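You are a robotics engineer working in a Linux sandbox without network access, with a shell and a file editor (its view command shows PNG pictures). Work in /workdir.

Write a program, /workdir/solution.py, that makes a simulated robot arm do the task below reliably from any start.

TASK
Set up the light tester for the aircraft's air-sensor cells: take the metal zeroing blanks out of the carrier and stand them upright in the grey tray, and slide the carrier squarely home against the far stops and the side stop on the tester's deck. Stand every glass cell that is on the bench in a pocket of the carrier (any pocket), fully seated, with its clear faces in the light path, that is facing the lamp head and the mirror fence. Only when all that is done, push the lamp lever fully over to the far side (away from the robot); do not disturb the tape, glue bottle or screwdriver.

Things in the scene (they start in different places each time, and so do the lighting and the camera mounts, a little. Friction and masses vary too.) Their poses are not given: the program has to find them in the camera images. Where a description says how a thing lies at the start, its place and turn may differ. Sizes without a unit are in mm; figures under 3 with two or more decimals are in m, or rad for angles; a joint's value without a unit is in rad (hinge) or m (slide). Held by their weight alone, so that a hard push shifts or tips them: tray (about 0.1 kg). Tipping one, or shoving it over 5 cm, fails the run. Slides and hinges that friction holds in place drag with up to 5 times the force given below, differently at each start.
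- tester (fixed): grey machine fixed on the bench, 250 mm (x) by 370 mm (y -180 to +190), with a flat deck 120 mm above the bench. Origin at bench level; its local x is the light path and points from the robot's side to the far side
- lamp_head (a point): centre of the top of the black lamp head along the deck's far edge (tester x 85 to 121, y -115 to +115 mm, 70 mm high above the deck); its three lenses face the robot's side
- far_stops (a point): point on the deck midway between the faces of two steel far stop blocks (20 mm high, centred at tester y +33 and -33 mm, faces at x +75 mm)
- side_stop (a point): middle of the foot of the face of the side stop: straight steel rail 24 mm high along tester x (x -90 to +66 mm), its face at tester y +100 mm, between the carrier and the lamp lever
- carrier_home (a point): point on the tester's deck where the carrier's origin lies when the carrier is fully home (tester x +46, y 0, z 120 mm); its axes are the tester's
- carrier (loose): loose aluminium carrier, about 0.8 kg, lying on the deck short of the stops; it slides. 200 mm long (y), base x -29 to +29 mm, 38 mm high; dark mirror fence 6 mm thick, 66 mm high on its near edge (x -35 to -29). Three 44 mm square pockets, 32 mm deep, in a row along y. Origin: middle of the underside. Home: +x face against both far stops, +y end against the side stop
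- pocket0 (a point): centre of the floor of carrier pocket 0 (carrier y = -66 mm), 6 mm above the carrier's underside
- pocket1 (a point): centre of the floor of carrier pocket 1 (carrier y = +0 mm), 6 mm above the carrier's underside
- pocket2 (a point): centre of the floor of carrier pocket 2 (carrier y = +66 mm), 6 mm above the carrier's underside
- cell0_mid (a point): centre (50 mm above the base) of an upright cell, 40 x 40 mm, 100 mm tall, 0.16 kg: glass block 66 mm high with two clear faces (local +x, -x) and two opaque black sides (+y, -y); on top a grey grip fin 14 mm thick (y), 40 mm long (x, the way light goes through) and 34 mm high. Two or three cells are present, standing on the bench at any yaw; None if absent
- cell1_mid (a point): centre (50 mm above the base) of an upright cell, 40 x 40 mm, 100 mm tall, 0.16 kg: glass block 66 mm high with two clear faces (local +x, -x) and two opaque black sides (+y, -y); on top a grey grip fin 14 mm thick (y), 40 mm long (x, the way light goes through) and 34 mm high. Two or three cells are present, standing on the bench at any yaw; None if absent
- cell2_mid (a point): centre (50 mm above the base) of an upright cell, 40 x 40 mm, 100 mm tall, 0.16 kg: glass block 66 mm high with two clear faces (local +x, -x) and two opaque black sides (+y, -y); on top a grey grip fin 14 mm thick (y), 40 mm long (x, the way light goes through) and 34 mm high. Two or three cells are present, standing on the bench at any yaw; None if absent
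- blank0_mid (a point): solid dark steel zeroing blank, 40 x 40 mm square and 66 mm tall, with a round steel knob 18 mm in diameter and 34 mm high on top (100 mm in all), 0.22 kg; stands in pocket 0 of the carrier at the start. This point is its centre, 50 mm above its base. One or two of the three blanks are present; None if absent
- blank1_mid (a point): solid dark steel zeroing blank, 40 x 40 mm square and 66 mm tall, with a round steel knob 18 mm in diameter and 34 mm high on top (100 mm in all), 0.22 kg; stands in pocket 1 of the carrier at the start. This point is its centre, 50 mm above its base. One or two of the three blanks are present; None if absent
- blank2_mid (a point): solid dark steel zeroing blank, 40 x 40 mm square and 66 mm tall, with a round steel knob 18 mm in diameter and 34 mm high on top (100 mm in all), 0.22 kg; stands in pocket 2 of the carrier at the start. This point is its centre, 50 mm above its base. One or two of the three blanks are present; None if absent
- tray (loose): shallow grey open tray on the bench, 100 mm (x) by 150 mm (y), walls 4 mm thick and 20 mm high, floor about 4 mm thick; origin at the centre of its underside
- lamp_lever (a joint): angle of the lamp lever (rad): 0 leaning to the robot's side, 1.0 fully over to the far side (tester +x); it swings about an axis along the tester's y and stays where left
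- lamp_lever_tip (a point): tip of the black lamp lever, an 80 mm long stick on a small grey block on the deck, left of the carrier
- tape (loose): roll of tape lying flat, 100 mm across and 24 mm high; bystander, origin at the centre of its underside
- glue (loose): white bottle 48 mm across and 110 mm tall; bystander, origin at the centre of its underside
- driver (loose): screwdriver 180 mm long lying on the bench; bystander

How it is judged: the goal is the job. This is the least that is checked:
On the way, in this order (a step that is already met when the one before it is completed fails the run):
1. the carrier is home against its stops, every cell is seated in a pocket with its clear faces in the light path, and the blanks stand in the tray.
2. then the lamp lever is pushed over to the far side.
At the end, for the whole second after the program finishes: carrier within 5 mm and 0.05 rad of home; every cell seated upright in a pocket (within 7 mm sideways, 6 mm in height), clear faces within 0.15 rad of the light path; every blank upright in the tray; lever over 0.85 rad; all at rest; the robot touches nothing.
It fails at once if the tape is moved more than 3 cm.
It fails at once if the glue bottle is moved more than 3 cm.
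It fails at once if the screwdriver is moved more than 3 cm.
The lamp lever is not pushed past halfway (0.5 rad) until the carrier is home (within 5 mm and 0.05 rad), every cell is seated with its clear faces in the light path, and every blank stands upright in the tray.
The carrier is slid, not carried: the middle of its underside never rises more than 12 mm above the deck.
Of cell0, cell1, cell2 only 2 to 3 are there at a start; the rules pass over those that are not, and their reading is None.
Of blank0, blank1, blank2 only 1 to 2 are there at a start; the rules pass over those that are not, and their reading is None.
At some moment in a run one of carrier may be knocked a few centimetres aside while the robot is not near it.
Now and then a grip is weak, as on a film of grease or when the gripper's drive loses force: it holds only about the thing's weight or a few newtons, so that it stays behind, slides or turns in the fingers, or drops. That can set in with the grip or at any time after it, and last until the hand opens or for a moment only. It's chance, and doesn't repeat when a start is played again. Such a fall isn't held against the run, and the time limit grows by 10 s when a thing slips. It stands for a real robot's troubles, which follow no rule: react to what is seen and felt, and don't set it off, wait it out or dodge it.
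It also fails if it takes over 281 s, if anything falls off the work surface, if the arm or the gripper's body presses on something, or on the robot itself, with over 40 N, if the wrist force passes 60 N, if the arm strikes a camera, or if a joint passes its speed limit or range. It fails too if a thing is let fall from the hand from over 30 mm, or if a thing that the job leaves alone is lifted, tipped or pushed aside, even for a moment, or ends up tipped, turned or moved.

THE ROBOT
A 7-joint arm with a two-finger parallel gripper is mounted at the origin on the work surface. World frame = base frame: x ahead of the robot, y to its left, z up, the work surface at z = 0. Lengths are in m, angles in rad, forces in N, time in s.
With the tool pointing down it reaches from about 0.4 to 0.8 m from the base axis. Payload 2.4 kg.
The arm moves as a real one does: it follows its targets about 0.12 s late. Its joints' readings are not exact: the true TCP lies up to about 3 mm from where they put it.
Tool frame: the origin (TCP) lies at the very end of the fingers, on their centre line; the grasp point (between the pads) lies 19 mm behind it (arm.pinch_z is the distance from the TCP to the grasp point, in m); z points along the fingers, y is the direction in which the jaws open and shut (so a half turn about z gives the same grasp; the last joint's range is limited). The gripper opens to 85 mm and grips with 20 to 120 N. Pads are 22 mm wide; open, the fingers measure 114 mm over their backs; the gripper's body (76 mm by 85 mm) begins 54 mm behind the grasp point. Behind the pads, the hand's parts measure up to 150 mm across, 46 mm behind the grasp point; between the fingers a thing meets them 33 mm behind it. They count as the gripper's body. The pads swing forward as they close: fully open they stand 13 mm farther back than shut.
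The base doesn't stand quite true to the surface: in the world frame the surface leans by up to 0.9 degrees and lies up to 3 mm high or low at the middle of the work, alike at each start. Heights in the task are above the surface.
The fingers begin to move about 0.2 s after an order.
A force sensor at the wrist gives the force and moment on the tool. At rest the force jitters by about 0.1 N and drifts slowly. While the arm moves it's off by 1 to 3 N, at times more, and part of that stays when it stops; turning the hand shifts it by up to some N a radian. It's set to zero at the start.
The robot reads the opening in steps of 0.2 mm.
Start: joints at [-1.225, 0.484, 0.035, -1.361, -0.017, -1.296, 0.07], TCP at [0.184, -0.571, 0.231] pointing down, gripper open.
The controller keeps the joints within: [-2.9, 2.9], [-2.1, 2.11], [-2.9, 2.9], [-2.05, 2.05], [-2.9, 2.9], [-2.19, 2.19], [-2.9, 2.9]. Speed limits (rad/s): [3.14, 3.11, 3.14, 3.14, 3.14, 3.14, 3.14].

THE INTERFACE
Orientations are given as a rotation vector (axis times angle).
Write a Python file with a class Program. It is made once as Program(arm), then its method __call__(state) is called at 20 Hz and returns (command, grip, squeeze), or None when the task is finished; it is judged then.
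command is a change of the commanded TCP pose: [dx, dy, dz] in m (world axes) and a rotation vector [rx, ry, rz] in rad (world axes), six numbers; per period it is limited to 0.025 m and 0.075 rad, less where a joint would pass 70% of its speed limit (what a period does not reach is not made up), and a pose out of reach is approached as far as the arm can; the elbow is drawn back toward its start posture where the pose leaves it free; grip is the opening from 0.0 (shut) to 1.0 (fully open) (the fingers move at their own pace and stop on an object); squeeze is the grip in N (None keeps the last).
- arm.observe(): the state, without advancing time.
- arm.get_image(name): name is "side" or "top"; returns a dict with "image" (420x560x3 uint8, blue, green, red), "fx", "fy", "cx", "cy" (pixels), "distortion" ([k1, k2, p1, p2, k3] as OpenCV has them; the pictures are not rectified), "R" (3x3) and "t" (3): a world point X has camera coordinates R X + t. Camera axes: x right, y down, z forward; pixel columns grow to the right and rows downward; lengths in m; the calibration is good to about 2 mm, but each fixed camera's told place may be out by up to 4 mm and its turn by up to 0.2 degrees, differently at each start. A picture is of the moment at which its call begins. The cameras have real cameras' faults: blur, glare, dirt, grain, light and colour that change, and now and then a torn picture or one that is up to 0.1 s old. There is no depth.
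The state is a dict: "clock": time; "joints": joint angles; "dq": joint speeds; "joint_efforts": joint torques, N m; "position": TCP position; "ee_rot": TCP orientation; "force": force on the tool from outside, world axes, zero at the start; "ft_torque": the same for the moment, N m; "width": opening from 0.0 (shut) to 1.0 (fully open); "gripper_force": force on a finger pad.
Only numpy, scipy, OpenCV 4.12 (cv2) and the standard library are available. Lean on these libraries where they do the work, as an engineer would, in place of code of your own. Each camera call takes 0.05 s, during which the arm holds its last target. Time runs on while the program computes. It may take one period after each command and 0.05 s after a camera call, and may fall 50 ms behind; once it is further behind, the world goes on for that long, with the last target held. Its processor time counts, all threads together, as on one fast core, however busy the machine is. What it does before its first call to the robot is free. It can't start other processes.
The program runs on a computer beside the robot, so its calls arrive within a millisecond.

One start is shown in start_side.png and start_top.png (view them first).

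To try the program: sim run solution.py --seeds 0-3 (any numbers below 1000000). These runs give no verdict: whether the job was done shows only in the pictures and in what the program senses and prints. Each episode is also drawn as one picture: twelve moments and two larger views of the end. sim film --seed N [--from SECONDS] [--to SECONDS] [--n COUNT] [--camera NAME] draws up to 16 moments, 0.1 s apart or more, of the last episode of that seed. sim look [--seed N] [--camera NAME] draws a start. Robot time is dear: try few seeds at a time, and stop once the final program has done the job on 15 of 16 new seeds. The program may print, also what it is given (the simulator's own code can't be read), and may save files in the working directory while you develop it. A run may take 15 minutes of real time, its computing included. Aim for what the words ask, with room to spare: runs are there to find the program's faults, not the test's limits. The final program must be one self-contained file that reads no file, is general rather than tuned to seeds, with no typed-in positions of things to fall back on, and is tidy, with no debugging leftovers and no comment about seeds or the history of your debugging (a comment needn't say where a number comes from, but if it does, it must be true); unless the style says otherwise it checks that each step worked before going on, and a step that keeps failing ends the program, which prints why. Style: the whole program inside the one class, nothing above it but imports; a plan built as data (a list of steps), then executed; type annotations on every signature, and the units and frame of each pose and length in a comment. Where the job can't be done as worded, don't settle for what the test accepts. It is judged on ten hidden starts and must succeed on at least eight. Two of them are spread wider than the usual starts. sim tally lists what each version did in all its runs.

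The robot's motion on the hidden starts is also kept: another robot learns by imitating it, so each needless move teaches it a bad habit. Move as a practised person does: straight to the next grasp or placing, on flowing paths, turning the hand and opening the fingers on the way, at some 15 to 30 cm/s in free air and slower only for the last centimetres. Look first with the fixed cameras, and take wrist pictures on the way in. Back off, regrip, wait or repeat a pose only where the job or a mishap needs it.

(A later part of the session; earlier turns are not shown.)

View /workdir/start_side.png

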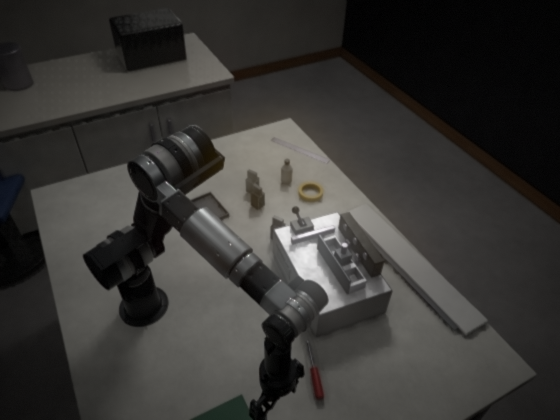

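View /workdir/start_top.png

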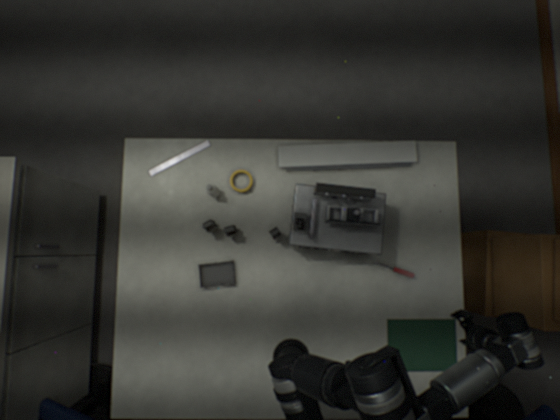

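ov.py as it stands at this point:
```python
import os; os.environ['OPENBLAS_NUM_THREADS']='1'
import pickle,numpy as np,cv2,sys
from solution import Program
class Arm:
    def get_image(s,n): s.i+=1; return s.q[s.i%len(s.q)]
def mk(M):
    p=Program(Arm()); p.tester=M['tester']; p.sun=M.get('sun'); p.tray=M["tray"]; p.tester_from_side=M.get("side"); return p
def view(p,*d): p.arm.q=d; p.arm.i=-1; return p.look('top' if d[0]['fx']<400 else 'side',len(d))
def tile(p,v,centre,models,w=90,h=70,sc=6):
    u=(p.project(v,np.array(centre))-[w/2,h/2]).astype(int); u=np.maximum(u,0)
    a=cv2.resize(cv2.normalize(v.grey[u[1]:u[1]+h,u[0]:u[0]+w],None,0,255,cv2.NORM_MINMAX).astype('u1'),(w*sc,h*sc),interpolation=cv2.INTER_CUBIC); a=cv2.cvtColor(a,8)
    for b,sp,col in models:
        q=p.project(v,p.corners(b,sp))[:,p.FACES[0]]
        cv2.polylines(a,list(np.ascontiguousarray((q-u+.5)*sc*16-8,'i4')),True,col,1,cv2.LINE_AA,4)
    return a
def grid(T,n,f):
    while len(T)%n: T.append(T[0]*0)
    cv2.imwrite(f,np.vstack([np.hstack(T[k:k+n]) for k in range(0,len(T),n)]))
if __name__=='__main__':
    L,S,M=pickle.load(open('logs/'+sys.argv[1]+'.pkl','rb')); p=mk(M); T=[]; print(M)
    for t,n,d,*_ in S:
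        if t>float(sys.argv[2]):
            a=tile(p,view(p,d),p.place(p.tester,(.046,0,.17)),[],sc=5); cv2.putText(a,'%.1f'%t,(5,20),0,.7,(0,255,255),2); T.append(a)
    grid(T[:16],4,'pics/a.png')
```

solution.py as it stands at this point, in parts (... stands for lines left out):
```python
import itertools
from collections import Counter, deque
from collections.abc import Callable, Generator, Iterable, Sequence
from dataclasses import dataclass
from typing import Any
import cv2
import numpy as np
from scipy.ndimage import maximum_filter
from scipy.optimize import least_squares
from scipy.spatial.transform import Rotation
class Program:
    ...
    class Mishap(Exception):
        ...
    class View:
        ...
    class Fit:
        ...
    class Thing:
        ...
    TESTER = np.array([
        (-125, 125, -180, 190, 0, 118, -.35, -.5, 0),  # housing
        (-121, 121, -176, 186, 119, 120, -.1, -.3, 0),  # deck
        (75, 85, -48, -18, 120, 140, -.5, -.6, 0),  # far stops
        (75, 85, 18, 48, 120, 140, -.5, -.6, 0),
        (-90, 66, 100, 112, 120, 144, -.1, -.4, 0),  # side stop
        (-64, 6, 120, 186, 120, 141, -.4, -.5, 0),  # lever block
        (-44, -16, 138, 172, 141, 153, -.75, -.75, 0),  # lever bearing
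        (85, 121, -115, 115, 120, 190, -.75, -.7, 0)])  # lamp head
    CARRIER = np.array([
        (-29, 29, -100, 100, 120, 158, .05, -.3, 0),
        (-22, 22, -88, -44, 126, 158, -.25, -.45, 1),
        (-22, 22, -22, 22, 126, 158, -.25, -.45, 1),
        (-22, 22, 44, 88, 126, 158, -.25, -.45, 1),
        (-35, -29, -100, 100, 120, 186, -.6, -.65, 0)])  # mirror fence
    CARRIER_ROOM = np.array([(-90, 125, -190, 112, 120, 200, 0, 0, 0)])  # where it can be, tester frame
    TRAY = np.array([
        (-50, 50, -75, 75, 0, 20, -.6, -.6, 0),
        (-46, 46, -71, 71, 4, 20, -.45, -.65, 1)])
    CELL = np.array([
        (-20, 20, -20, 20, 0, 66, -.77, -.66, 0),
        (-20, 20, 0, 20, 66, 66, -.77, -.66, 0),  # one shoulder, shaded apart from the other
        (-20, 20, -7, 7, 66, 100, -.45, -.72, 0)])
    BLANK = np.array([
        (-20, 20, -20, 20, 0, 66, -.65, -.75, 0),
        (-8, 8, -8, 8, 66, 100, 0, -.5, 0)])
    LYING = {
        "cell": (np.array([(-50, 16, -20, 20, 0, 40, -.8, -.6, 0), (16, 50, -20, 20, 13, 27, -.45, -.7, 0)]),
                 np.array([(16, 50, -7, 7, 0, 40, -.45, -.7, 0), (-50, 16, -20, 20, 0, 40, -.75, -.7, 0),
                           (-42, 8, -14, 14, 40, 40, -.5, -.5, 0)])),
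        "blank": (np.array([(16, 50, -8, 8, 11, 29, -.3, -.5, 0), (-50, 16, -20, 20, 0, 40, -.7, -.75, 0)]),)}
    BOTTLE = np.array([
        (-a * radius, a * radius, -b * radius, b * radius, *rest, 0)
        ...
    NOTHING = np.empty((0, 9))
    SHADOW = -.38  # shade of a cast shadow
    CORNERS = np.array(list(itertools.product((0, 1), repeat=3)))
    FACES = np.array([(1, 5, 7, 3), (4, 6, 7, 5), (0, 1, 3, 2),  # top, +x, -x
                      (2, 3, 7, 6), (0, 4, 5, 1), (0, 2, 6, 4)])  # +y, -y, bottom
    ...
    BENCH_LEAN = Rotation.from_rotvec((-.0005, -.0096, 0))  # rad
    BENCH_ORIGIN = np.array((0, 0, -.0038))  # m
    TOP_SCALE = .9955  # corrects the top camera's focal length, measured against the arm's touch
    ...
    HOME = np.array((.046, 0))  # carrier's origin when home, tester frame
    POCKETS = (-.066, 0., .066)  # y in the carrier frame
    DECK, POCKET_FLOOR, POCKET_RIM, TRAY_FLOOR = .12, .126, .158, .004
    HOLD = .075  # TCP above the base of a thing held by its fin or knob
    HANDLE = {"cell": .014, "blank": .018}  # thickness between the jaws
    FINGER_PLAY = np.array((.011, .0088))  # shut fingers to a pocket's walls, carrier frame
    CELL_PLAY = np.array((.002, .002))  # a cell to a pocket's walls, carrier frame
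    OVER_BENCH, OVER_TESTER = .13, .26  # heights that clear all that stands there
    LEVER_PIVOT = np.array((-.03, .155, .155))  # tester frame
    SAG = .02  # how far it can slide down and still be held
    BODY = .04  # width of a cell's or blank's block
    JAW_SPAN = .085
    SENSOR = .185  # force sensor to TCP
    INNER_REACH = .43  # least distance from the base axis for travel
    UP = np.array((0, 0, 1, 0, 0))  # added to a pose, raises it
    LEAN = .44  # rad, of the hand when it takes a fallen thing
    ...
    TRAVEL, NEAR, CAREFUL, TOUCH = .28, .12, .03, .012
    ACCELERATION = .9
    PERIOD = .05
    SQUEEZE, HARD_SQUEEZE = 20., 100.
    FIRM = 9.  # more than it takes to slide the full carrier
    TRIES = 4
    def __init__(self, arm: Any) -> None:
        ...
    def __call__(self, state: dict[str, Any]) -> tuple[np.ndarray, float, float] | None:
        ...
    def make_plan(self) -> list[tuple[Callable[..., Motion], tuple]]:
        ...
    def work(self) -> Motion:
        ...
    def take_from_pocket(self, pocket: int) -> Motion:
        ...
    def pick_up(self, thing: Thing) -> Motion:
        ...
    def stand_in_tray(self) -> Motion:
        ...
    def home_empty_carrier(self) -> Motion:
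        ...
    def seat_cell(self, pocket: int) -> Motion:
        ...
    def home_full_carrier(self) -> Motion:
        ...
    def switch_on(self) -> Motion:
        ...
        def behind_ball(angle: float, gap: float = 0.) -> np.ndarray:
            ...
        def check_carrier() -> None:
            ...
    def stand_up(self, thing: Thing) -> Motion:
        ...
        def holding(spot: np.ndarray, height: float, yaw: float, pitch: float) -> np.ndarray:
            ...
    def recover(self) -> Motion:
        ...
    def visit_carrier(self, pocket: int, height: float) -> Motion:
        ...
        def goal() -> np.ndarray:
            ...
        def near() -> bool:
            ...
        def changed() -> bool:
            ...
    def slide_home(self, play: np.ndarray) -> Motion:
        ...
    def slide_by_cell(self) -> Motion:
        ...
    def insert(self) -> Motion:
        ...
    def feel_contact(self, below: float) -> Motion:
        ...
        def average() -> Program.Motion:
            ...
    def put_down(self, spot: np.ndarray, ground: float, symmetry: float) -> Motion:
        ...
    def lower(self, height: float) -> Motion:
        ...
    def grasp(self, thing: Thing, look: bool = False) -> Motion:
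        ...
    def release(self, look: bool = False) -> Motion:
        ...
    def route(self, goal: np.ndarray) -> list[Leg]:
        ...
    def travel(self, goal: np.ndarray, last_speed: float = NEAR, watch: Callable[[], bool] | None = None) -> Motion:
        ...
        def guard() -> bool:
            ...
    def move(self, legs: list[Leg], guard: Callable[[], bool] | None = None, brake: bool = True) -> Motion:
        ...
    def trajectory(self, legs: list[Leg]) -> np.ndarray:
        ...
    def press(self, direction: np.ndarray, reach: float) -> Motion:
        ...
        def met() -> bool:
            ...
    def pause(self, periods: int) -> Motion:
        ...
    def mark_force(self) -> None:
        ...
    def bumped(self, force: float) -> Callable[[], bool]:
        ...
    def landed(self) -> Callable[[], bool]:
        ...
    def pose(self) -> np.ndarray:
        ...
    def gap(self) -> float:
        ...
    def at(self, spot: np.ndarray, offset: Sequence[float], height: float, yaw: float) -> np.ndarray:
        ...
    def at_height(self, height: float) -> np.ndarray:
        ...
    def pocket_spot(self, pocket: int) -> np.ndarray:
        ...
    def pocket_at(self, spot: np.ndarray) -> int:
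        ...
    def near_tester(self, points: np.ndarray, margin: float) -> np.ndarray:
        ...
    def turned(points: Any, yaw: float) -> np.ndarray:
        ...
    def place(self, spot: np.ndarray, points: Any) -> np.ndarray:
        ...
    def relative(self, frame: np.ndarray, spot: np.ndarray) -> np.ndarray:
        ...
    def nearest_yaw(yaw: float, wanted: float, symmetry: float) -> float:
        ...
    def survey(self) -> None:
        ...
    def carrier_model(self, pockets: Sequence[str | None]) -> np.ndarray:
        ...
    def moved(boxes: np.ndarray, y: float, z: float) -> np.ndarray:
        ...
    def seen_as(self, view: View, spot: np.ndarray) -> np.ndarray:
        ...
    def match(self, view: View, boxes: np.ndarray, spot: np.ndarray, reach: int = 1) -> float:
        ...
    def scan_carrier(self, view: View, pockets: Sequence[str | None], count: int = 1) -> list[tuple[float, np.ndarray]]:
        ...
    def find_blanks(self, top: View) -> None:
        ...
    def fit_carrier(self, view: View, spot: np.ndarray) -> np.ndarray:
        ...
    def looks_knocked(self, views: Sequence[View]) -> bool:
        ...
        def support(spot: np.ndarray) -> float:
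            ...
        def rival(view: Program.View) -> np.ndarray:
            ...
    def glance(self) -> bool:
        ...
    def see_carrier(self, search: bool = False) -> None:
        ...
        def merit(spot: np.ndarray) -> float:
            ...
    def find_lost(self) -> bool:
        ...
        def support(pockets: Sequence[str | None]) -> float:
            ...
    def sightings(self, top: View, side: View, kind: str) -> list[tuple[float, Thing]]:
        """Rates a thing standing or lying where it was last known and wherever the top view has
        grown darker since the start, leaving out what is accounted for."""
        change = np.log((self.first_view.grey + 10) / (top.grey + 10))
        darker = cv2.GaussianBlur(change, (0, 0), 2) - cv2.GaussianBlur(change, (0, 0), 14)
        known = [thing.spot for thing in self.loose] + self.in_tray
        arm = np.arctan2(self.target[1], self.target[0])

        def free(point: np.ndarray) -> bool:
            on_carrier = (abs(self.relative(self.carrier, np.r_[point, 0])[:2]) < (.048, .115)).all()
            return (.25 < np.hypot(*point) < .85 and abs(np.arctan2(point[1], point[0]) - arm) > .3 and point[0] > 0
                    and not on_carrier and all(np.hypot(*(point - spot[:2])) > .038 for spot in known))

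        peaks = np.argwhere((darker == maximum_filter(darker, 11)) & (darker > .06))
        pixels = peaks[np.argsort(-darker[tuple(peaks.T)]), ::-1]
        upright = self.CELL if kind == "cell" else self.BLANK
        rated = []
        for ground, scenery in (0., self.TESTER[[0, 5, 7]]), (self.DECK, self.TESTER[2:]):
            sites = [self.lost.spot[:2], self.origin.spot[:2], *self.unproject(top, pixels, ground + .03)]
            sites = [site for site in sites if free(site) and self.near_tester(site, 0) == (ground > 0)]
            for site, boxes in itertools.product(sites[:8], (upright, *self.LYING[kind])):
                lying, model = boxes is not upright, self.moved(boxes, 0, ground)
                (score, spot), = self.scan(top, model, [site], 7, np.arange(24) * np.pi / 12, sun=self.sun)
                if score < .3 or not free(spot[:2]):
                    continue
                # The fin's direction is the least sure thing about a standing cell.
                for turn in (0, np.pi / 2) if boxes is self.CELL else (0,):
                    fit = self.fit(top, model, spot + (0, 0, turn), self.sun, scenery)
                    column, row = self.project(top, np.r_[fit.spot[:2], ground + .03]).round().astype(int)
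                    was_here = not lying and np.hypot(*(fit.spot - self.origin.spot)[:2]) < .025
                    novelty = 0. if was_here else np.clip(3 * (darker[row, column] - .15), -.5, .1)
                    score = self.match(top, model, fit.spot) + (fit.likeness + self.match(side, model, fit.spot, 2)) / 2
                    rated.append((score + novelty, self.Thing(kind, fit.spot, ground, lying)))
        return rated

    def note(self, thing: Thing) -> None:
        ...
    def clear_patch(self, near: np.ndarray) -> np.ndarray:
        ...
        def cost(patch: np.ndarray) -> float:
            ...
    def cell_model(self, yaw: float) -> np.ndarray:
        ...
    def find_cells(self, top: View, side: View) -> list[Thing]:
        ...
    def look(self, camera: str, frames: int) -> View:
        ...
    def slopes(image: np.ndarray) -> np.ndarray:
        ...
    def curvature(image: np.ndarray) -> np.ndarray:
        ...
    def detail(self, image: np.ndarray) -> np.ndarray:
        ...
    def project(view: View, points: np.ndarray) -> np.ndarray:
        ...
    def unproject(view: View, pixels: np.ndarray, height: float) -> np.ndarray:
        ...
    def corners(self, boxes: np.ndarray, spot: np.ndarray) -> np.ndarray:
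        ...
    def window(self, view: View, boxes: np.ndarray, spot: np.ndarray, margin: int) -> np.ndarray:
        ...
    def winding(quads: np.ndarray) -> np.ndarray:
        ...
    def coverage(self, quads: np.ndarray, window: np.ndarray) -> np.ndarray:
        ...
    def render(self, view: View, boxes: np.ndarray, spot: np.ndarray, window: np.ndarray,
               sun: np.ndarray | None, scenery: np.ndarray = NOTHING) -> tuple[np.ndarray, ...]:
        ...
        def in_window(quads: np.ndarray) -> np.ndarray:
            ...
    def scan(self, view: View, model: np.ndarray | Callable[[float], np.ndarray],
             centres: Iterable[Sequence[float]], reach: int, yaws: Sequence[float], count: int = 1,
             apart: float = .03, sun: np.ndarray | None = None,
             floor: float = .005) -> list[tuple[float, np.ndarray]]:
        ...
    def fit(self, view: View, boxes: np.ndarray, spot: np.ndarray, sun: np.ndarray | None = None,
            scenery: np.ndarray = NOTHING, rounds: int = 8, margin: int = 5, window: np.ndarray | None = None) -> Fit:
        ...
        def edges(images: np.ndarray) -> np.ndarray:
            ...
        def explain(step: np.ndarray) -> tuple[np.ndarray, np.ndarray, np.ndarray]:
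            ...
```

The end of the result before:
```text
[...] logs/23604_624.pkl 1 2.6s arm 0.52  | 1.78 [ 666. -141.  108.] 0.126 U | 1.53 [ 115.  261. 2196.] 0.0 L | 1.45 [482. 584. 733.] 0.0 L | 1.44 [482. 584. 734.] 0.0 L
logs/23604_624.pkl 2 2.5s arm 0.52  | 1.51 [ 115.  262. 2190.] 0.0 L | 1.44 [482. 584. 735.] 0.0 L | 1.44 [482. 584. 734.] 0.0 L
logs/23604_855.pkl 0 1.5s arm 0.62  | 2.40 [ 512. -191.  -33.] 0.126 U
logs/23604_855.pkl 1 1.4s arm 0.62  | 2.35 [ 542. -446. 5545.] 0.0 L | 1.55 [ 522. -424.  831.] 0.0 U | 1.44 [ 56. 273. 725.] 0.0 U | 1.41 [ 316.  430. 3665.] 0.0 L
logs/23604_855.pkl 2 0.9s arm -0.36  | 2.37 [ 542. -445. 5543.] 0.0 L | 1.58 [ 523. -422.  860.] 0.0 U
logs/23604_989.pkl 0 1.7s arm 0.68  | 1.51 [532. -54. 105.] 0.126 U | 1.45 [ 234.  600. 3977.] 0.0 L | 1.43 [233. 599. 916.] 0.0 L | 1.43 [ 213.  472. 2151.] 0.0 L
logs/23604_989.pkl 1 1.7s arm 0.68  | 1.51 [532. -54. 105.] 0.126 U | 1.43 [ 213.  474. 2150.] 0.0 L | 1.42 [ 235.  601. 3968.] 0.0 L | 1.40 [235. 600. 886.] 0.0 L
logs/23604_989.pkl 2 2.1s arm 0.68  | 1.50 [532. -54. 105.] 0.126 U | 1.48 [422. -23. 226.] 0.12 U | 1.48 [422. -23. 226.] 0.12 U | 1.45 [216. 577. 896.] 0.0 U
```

```bash
cd /workdir && cat > t16.py <<'E'
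from ov import *
T=[]
for f,k in (('23604_208',1),('23463_83',0),('23604_855',2)):
    L,S,M=pickle.load(open(f'logs/{f}.pkl','rb')); p=mk(M); n,st,kw=M['lostlog'][k]
    p.first_view=view(p,*[s[2] for s in S[:6]])
    for a,b in st.items(): setattr(p,a,b)
    th=[t and p.Thing(*t) for t in st['things']]; p.lost,p.origin,p.loose=th[0],th[1],th[2:]
    p.target=np.array([0,1.,0,0,0]); top=view(p,*[s[2] for s in S[n:n+3]]); side=view(p,S[n+3][2])
    if k==1: p.lost=p.origin=p.Thing('cell',np.array([.53,.245,0]))
    R=sorted(p.sightings(top,side,p.lost.kind),key=lambda r:-r[0])
    print(f,[(round(float(a),2),(t.spot*1e3).round().tolist(),t.ground,t.lying) for a,t in R if np.arctan2(t.spot[1],t.spot[0])<.45][:5])
    c=np.log((p.first_view.grey+10)/(top.grey+10)); d=cv2.GaussianBlur(c,(0,0),2)-cv2.GaussianBlur(c,(0,0),14)
    T+=[cv2.resize(np.clip(x,0,255).astype('u1')[120:380,130:450],None,fx=2,fy=2) for x in(top.grey*255/np.percentile(top.grey,95),128+d*400)]
grid(T,2,'pics/a.png')
E
python3 t16.py
```

View /workdir/pics/a.png

```text
23604_208 [(1.25, [620.0, -211.0, 4442.0], 0.12, True), (1.17, [636.0, -200.0, 4451.0], 0.12, False), (1.16, [552.0, 79.0, 4664.0], 0.12, False), (1.04, [618.0, -206.0, 4626.0], 0.12, True), (0.96, [529.0, 86.0, 1305.0], 0.12, True)]
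23463_83 [(1.84, [574.0, 170.0, 2503.0], 0.0, True), (1.53, [592.0, 150.0, 5671.0], 0.0, False), (1.5, [593.0, 150.0, 7236.0], 0.0, False), (1.29, [544.0, 157.0, 2403.0], 0.0, True), (0.69, [456.0, -302.0, -83.0], 0.12, False)]
23604_855 [(2.37, [542.0, -445.0, 5543.0], 0.0, True), (1.61, [443.0, -166.0, 4404.0], 0.12, True), (1.58, [523.0, -422.0, 860.0], 0.0, False), (1.44, [452.0, -137.0, 1274.0], 0.12, False), (1.42, [485.0, -356.0, 6019.0], 0.0, True)]
```

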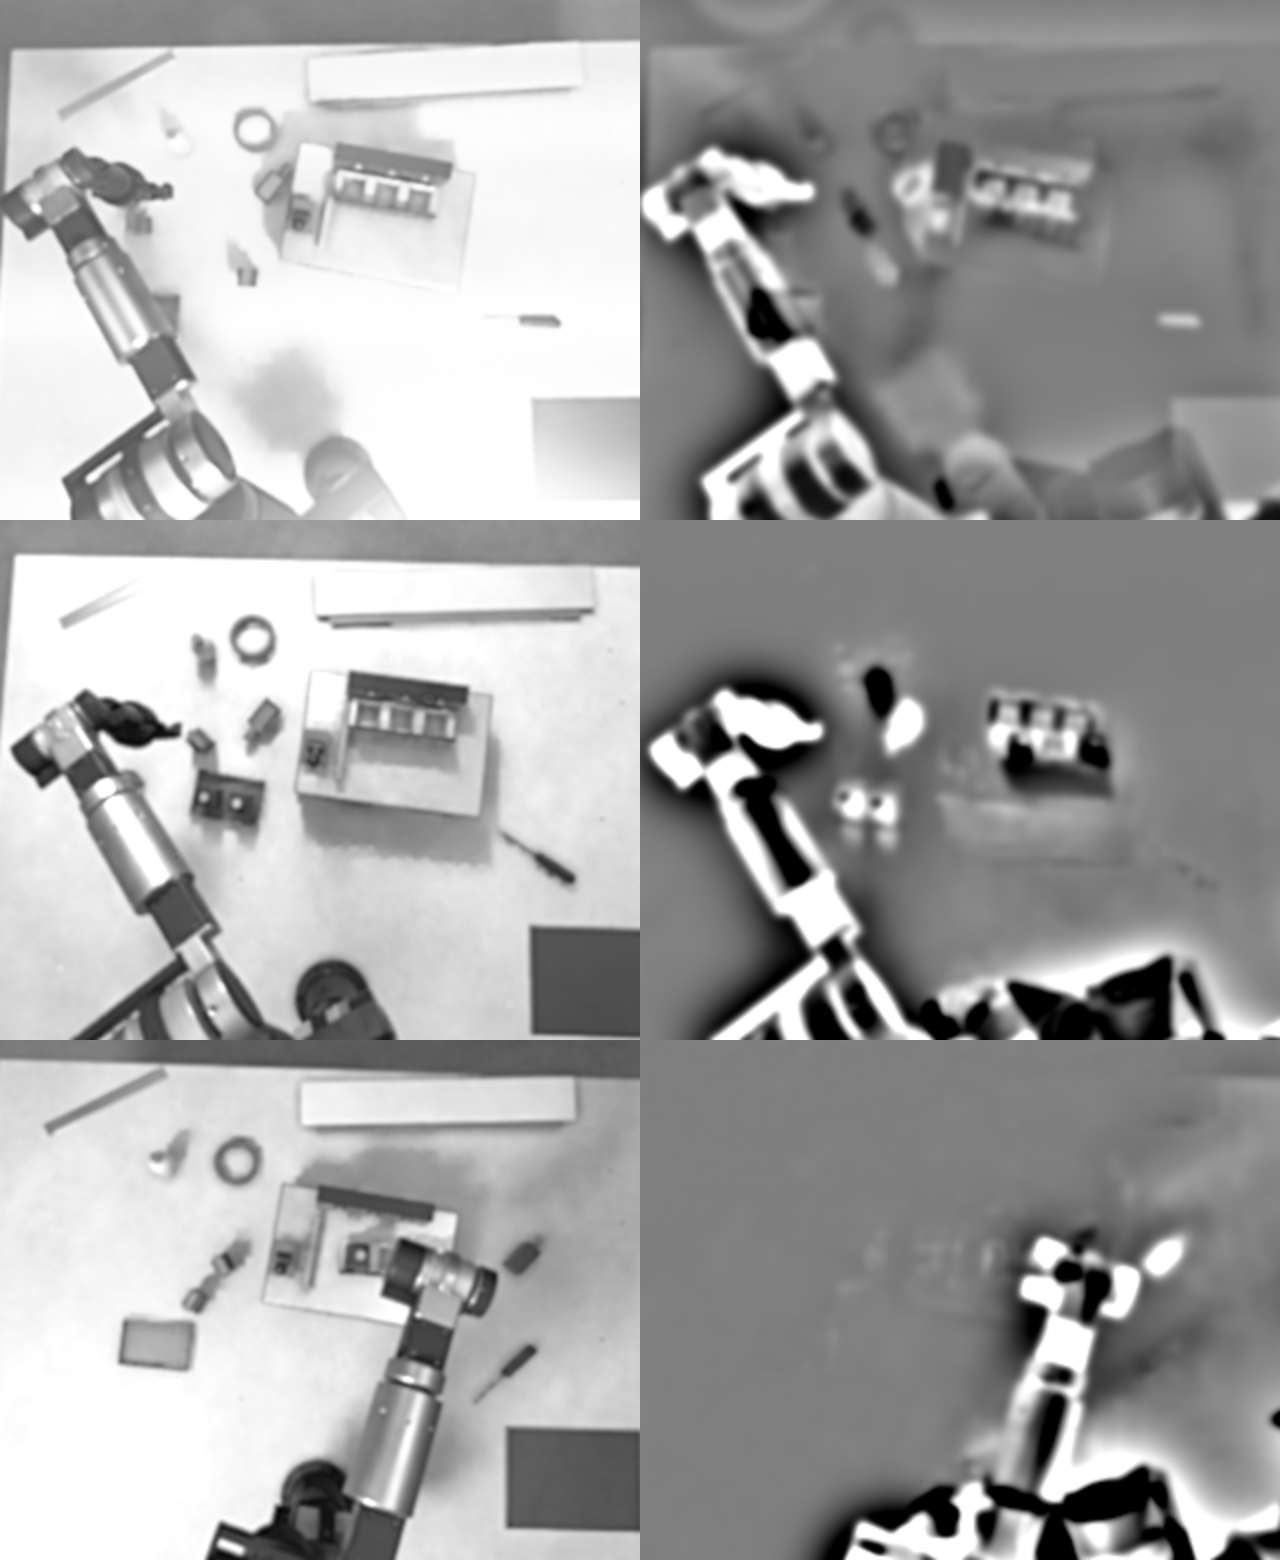

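```bash
cd /workdir && python3 - <<'E'
exec(open('ed.py').read())
rep('''            return (.25 < np.hypot(*point) < .85 and abs(np.arctan2(point[1], point[0]) - arm) > .3 and point[0] > 0
                    and not on_carrier and all(np.hypot(*(point - spot[:2])) > .038 for spot in known))''','''            return (.25 < np.hypot(*point) < .85 and first < np.arctan2(point[1], point[0]) < last
                    and not on_carrier and all(np.hypot(*(point - spot[:2])) > .038 for spot in known))''')
rep('''        arm = np.arctan2(self.target[1], self.target[0])
''','''        first, last = (-1., 1.15) if self.target[1] > 0 else (.5, 1.6)  # bearings clear of the arm, rad
''')
save()
E
python3 mkdev.py inj.py && echo "MODES={(494,-124):'cell_pocket',(620,-145):'blank_stay',(515,-77):'blank_up',(534,-87):'cell_up'}" >> dev.py && sim run dev.py --seeds 8-11
```

```text
seed 8: ran (61.1 s, 4.7 s of it while the program computed)
  peaks (forces smoothed over 0.04 s; joint_speed as a share of its limit): {'wrist_N': 15.77, 'joint_speed': 0.39}
  printed:
      0.0 tester [ 493.4 -124.   104.7] [None, 'blank', 'blank'] cells [[632.0, 120.0, 2059.0], [555.0, 239.0, 1083.0]] side-top [-4.6 -9.7]
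      10.0 release blank z 79.1 
      10.1 carrier [ 17. -46. -43.]
      16.8 release blank z 78.5 
      16.9 carrier [ 17.2 -45.7 -44.3]
      23.4 home felt [0.1 1.5] prior [-1.3 -1. ]
      29.7 INJECT cell_pocket [531.8 -52.7 264.3 104.4  -0.7]
    30.4 s, seat_cell: the cell slipped out of the fingers
      34.5 options [(1.4, [532.0, -54.0, 105.0], 0.126, False)]
      34.5 find_lost True [None, None, 'cell'] [('cell', [555.0, 239.0, 1083.0], 0.0, False)]
      45.9 release cell z 200.3 
    rim 0.0012 [26. -5.] [-3.  0.]
      54.8 release cell z 200.9 
    Done: blanks in the tray, cells seated, carrier home, lamp on.
    log /workdir/logs/23914_22.pkl
seed 9: ran (65.0 s, 5.25 s of it while the program computed)
  peaks (forces smoothed over 0.04 s; joint_speed as a share of its limit): {'wrist_N': 15.69, 'joint_speed': 0.28}
  printed:
      0.0 tester [ 620.8 -145.6  108.2] ['blank', None, None] cells [[590.0, 376.0, 181.0], [579.0, 214.0, 356.0]] side-top [-14.2   1.1]
      6.5 INJECT blank_stay [ 6.449e+02 -2.346e+02  2.012e+02  2.291e+02 -1.000e-01]
    7.2 s, stand_in_tray: the blank slipped out of the fingers
      11.3 carrier [ 11.3 -24.  134.2]
      11.3 options [(2.16, [650.0, -232.0, 242.0], 0.126, False)]
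      11.3 find_lost True ['blank', None, None] [('cell', [590.0, 376.0, 181.0], 0.0, False), ('cell', [579.0, 214.0, 356.0], 0.0, False)]
      23.8 release blank z 78.6 
      23.8 carrier [ 10.1 -22.  118.7]
      30.5 home felt [-6.7 -2.2] prior [-3.7 -3.8]
      38.8 release cell z 200.9 
      46.3 release cell z 201.2 
      48.3 looks knocked 2
      48.3 carrier [ 24.4 -17.8  -0.4]
    48.3 s, switch_on: the carrier has been knocked aside
      51.9 carrier [ 24.9 -17.7   0.5]
      58.5 home felt [-5.6 -0.8] prior [-6.7 -2.2]
      58.5 release None z 202.5 
    Done: blanks in the tray, cells seated, carrier home, lamp on.
    log /workdir/logs/23914_401.pkl
seed 10: ran (65.52 s, 10.17 s of it while the program computed)
  peaks (forces smoothed over 0.04 s; joint_speed as a share of its limit): {'wrist_N': 6.16, 'joint_speed': 0.3}
  printed:
      0.0 tester [ 515.3  -77.5 -139.2] ['blank', None, 'blank'] cells [[497.0, 216.0, 580.0], [418.0, 274.0, 2596.0]] side-top [-8.8  3.2]
      6.8 INJECT blank_up [ 509.9 -189.9  263.5  -31.1    2.2]
    7.5 s, stand_in_tray: the blank slipped out of the fingers
      11.0 carrier [  5.6 -47.8 104.1]
      11.0 options [(1.96, [501.0, -335.0, 3140.0], 0.0, True), (1.49, [528.0, -331.0, -27.0], 0.0, False)]
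      11.0 find_lost True [None, None, 'blank'] [('blank', [501.0, -335.0, 3140.0], 0.0, True), ('cell', [497.0, 216.0, 580.0], 0.0, False), ('cell', [418.0, 274.0, 2596.0], 0.0, False)]
      26.5 release blank z 38.5 
      34.1 carrier [  5.6 -47.8 104. ]
      34.1 options []
      34.1 find_lost False [None, None, 'blank'] [('cell', [497.0, 216.0, 580.0], 0.0, False), ('cell', [418.0, 274.0, 2596.0], 0.0, False)]
      39.2 options []
      39.2 find_lost False [None, None, 'blank'] [('cell', [497.0, 216.0, 580.0], 0.0, False), ('cell', [418.0, 274.0, 2596.0], 0.0, False)]
    39.2 s, look: the blank is not to be found
      42.6 carrier [  5.6 -47.8 104. ]
      42.6 options []
      42.6 find_lost False [None, None, 'blank'] [('cell', [497.0, 216.0, 580.0], 0.0, False), ('cell', [418.0, 274.0, 2596.0], 0.0, False)]
      47.4 options []
      47.4 find_lost False [None, None, 'blank'] [('cell', [497.0, 216.0, 580.0], 0.0, False), ('cell', [418.0, 274.0, 2596.0], 0.0, False)]
    47.4 s, look: the blank is not to be found
      50.8 carrier [  5.6 -47.8 104.3]
      50.8 options []
      50.8 find_lost False [None, None, 'blank'] [('cell', [497.0, 216.0, 580.0], 0.0, False), ('cell', [418.0, 274.0, 2596.0], 0.0, False)]
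      55.5 options []
      55.5 find_lost False [None, None, 'blank'] [('cell', [497.0, 216.0, 580.0], 0.0, False), ('cell', [418.0, 274.0, 2596.0], 0.0, False)]
    55.5 s, look: the blank is not to be found
      59.0 carrier [ 21.1  -5.5 100.7]
      59.0 options []
      59.0 find_lost False [None, None, 'blank'] [('cell', [497.0, 216.0, 580.0], 0.0, False), ('cell', [418.0, 274.0, 2596.0], 0.0, False)]
      63.9 options []
      63.9 find_lost False [None, None, 'blank'] [('cell', [497.0, 216.0, 580.0], 0.0, False), ('cell', [418.0, 274.0, 2596.0], 0.0, False)]
    63.9 s, look: the blank is not to be found
    Stopping: look has failed 4 times.
    log /workdir/logs/23914_267.pkl
seed 11: ran (104.27 s, 27.07 s of it while the program computed)
  peaks (forces smoothed over 0.04 s; joint_speed as a share of its limit): {'wrist_N': 12.4, 'joint_speed': 0.28}
  printed:
      0.0 tester [ 534.7  -87.2 -187.7] [None, None, 'blank'] cells [[529.0, 245.0, 2418.0], [532.0, 432.0, -8.0], [414.0, 190.0, -47.0]] side-top [2.4 1.1]
      10.7 release blank z 79.6 
      10.7 carrier [  -5.1  -26.8 -109.1]
      13.3 looks knocked 1
      13.3 looks knocked 2
      13.3 carrier [  -3.2  -26.9 -142.9]
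      19.0 home felt [ 2.5 -1. ] prior [ 0.5 -1. ]
      22.8 INJECT cell_up [ 530.7  240.6  179.2 -720.3   -1.2]
    23.5 s, seat_cell: the cell slipped out of the fingers
      26.9 options []
      26.9 find_lost False [None, None, None] [('cell', [532.0, 432.0, -8.0], 0.0, False), ('cell', [414.0, 190.0, -47.0], 0.0, False)]
      32.7 options []
      32.7 find_lost False [None, None, None] [('cell', [532.0, 432.0, -8.0], 0.0, False), ('cell', [414.0, 190.0, -47.0], 0.0, False)]
    32.7 s, look: the cell is not to be found
      36.8 options [(1.43, [599.0, 152.0, 674.0], 0.0, False), (1.42, [629.0, -175.0, 1360.0], 0.12, True)]
      36.8 find_lost True [None, None, None] [('cell', [599.0, 152.0, 674.0], 0.0, False), ('cell', [532.0, 432.0, -8.0], 0.0, False), ('cell', [414.0, 190.0, -47.0], 0.0, False)]
    44.2 s, pick_up: the fingers shut to 0 mm, not on the cell
      47.8 options []
      47.8 find_lost False [None, None, None] [('cell', [532.0, 432.0, -8.0], 0.0, False), ('cell', [414.0, 190.0, -47.0], 0.0, False)]
      53.9 options [(1.42, [357.0, 366.0, 4690.0], 0.004, False)]
      53.9 find_lost True [None, None, None] [('cell', [357.0, 366.0, 4690.0], 0.004, False), ('cell', [532.0, 432.0, -8.0], 0.0, False), ('cell', [414.0, 190.0, -47.0], 0.0, False)]
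    59.0 s, pick_up: the fingers shut to 0 mm, not on the cell
      61.1 options []
      61.1 find_lost False [None, None, None] [('cell', [532.0, 432.0, -8.0], 0.0, False), ('cell', [414.0, 190.0, -47.0], 0.0, False)]
      67.0 options [(1.45, [357.0, 367.0, 6344.0], 0.004, False), (1.43, [357.0, 367.0, 6324.0], 0.0, False), (1.43, [357.0, 367.0, 6324.0], 0.0, False)]
      67.0 find_lost True [None, None, None] [('cell', [357.0, 367.0, 6344.0], 0.004, False), ('cell', [532.0, 432.0, -8.0], 0.0, False), ('cell', [414.0, 190.0, -47.0], 0.0, False)]
    72.0 s, pick_up: the fingers shut to 0 mm, not on the cell
      74.4 options []
      74.4 find_lost False [None, None, None] [('cell', [532.0, 432.0, -8.0], 0.0, False), ('cell', [414.0, 190.0, -47.0], 0.0, False)]
      80.5 options []
      80.5 find_lost False [None, None, None] [('cell', [532.0, 432.0, -8.0], 0.0, False), ('cell', [414.0, 190.0, -47.0], 0.0, False)]
    80.5 s, look: the cell is not to be found
      85.1 options []
      85.1 find_lost False [None, None, None] [('cell', [532.0, 432.0, -8.0], 0.0, False), ('cell', [414.0, 190.0, -47.0], 0.0, False)]
      91.2 options []
      91.2 find_lost False [None, None, None] [('cell', [532.0, 432.0, -8.0], 0.0, False), ('cell', [414.0, 190.0, -47.0], 0.0, False)]
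    91.2 s, look: the cell is not to be found
      95.5 options []
      95.5 find_lost False [None, None, None] [('cell', [532.0, 432.0, -8.0], 0.0, False), ('cell', [414.0, 190.0, -47.0], 0.0, False)]
      101.4 options []
      101.4 find_lost False [None, None, None] [('cell', [532.0, 432.0, -8.0], 0.0, False), ('cell', [414.0, 190.0, -47.0], 0.0, False)]
    101.4 s, look: the cell is not to be found
    Stopping: look has failed 4 times.
    log /workdir/logs/23914_175.pkl
seed 8 drawn, picture: /workdir/pics/film_79_8.png
seed 9 drawn, picture: /workdir/pics/film_79_9.png
seed 10 drawn, picture: /workdir/pics/film_79_10.png
seed 11 drawn, picture: /workdir/pics/film_79_11.png
4 run
```

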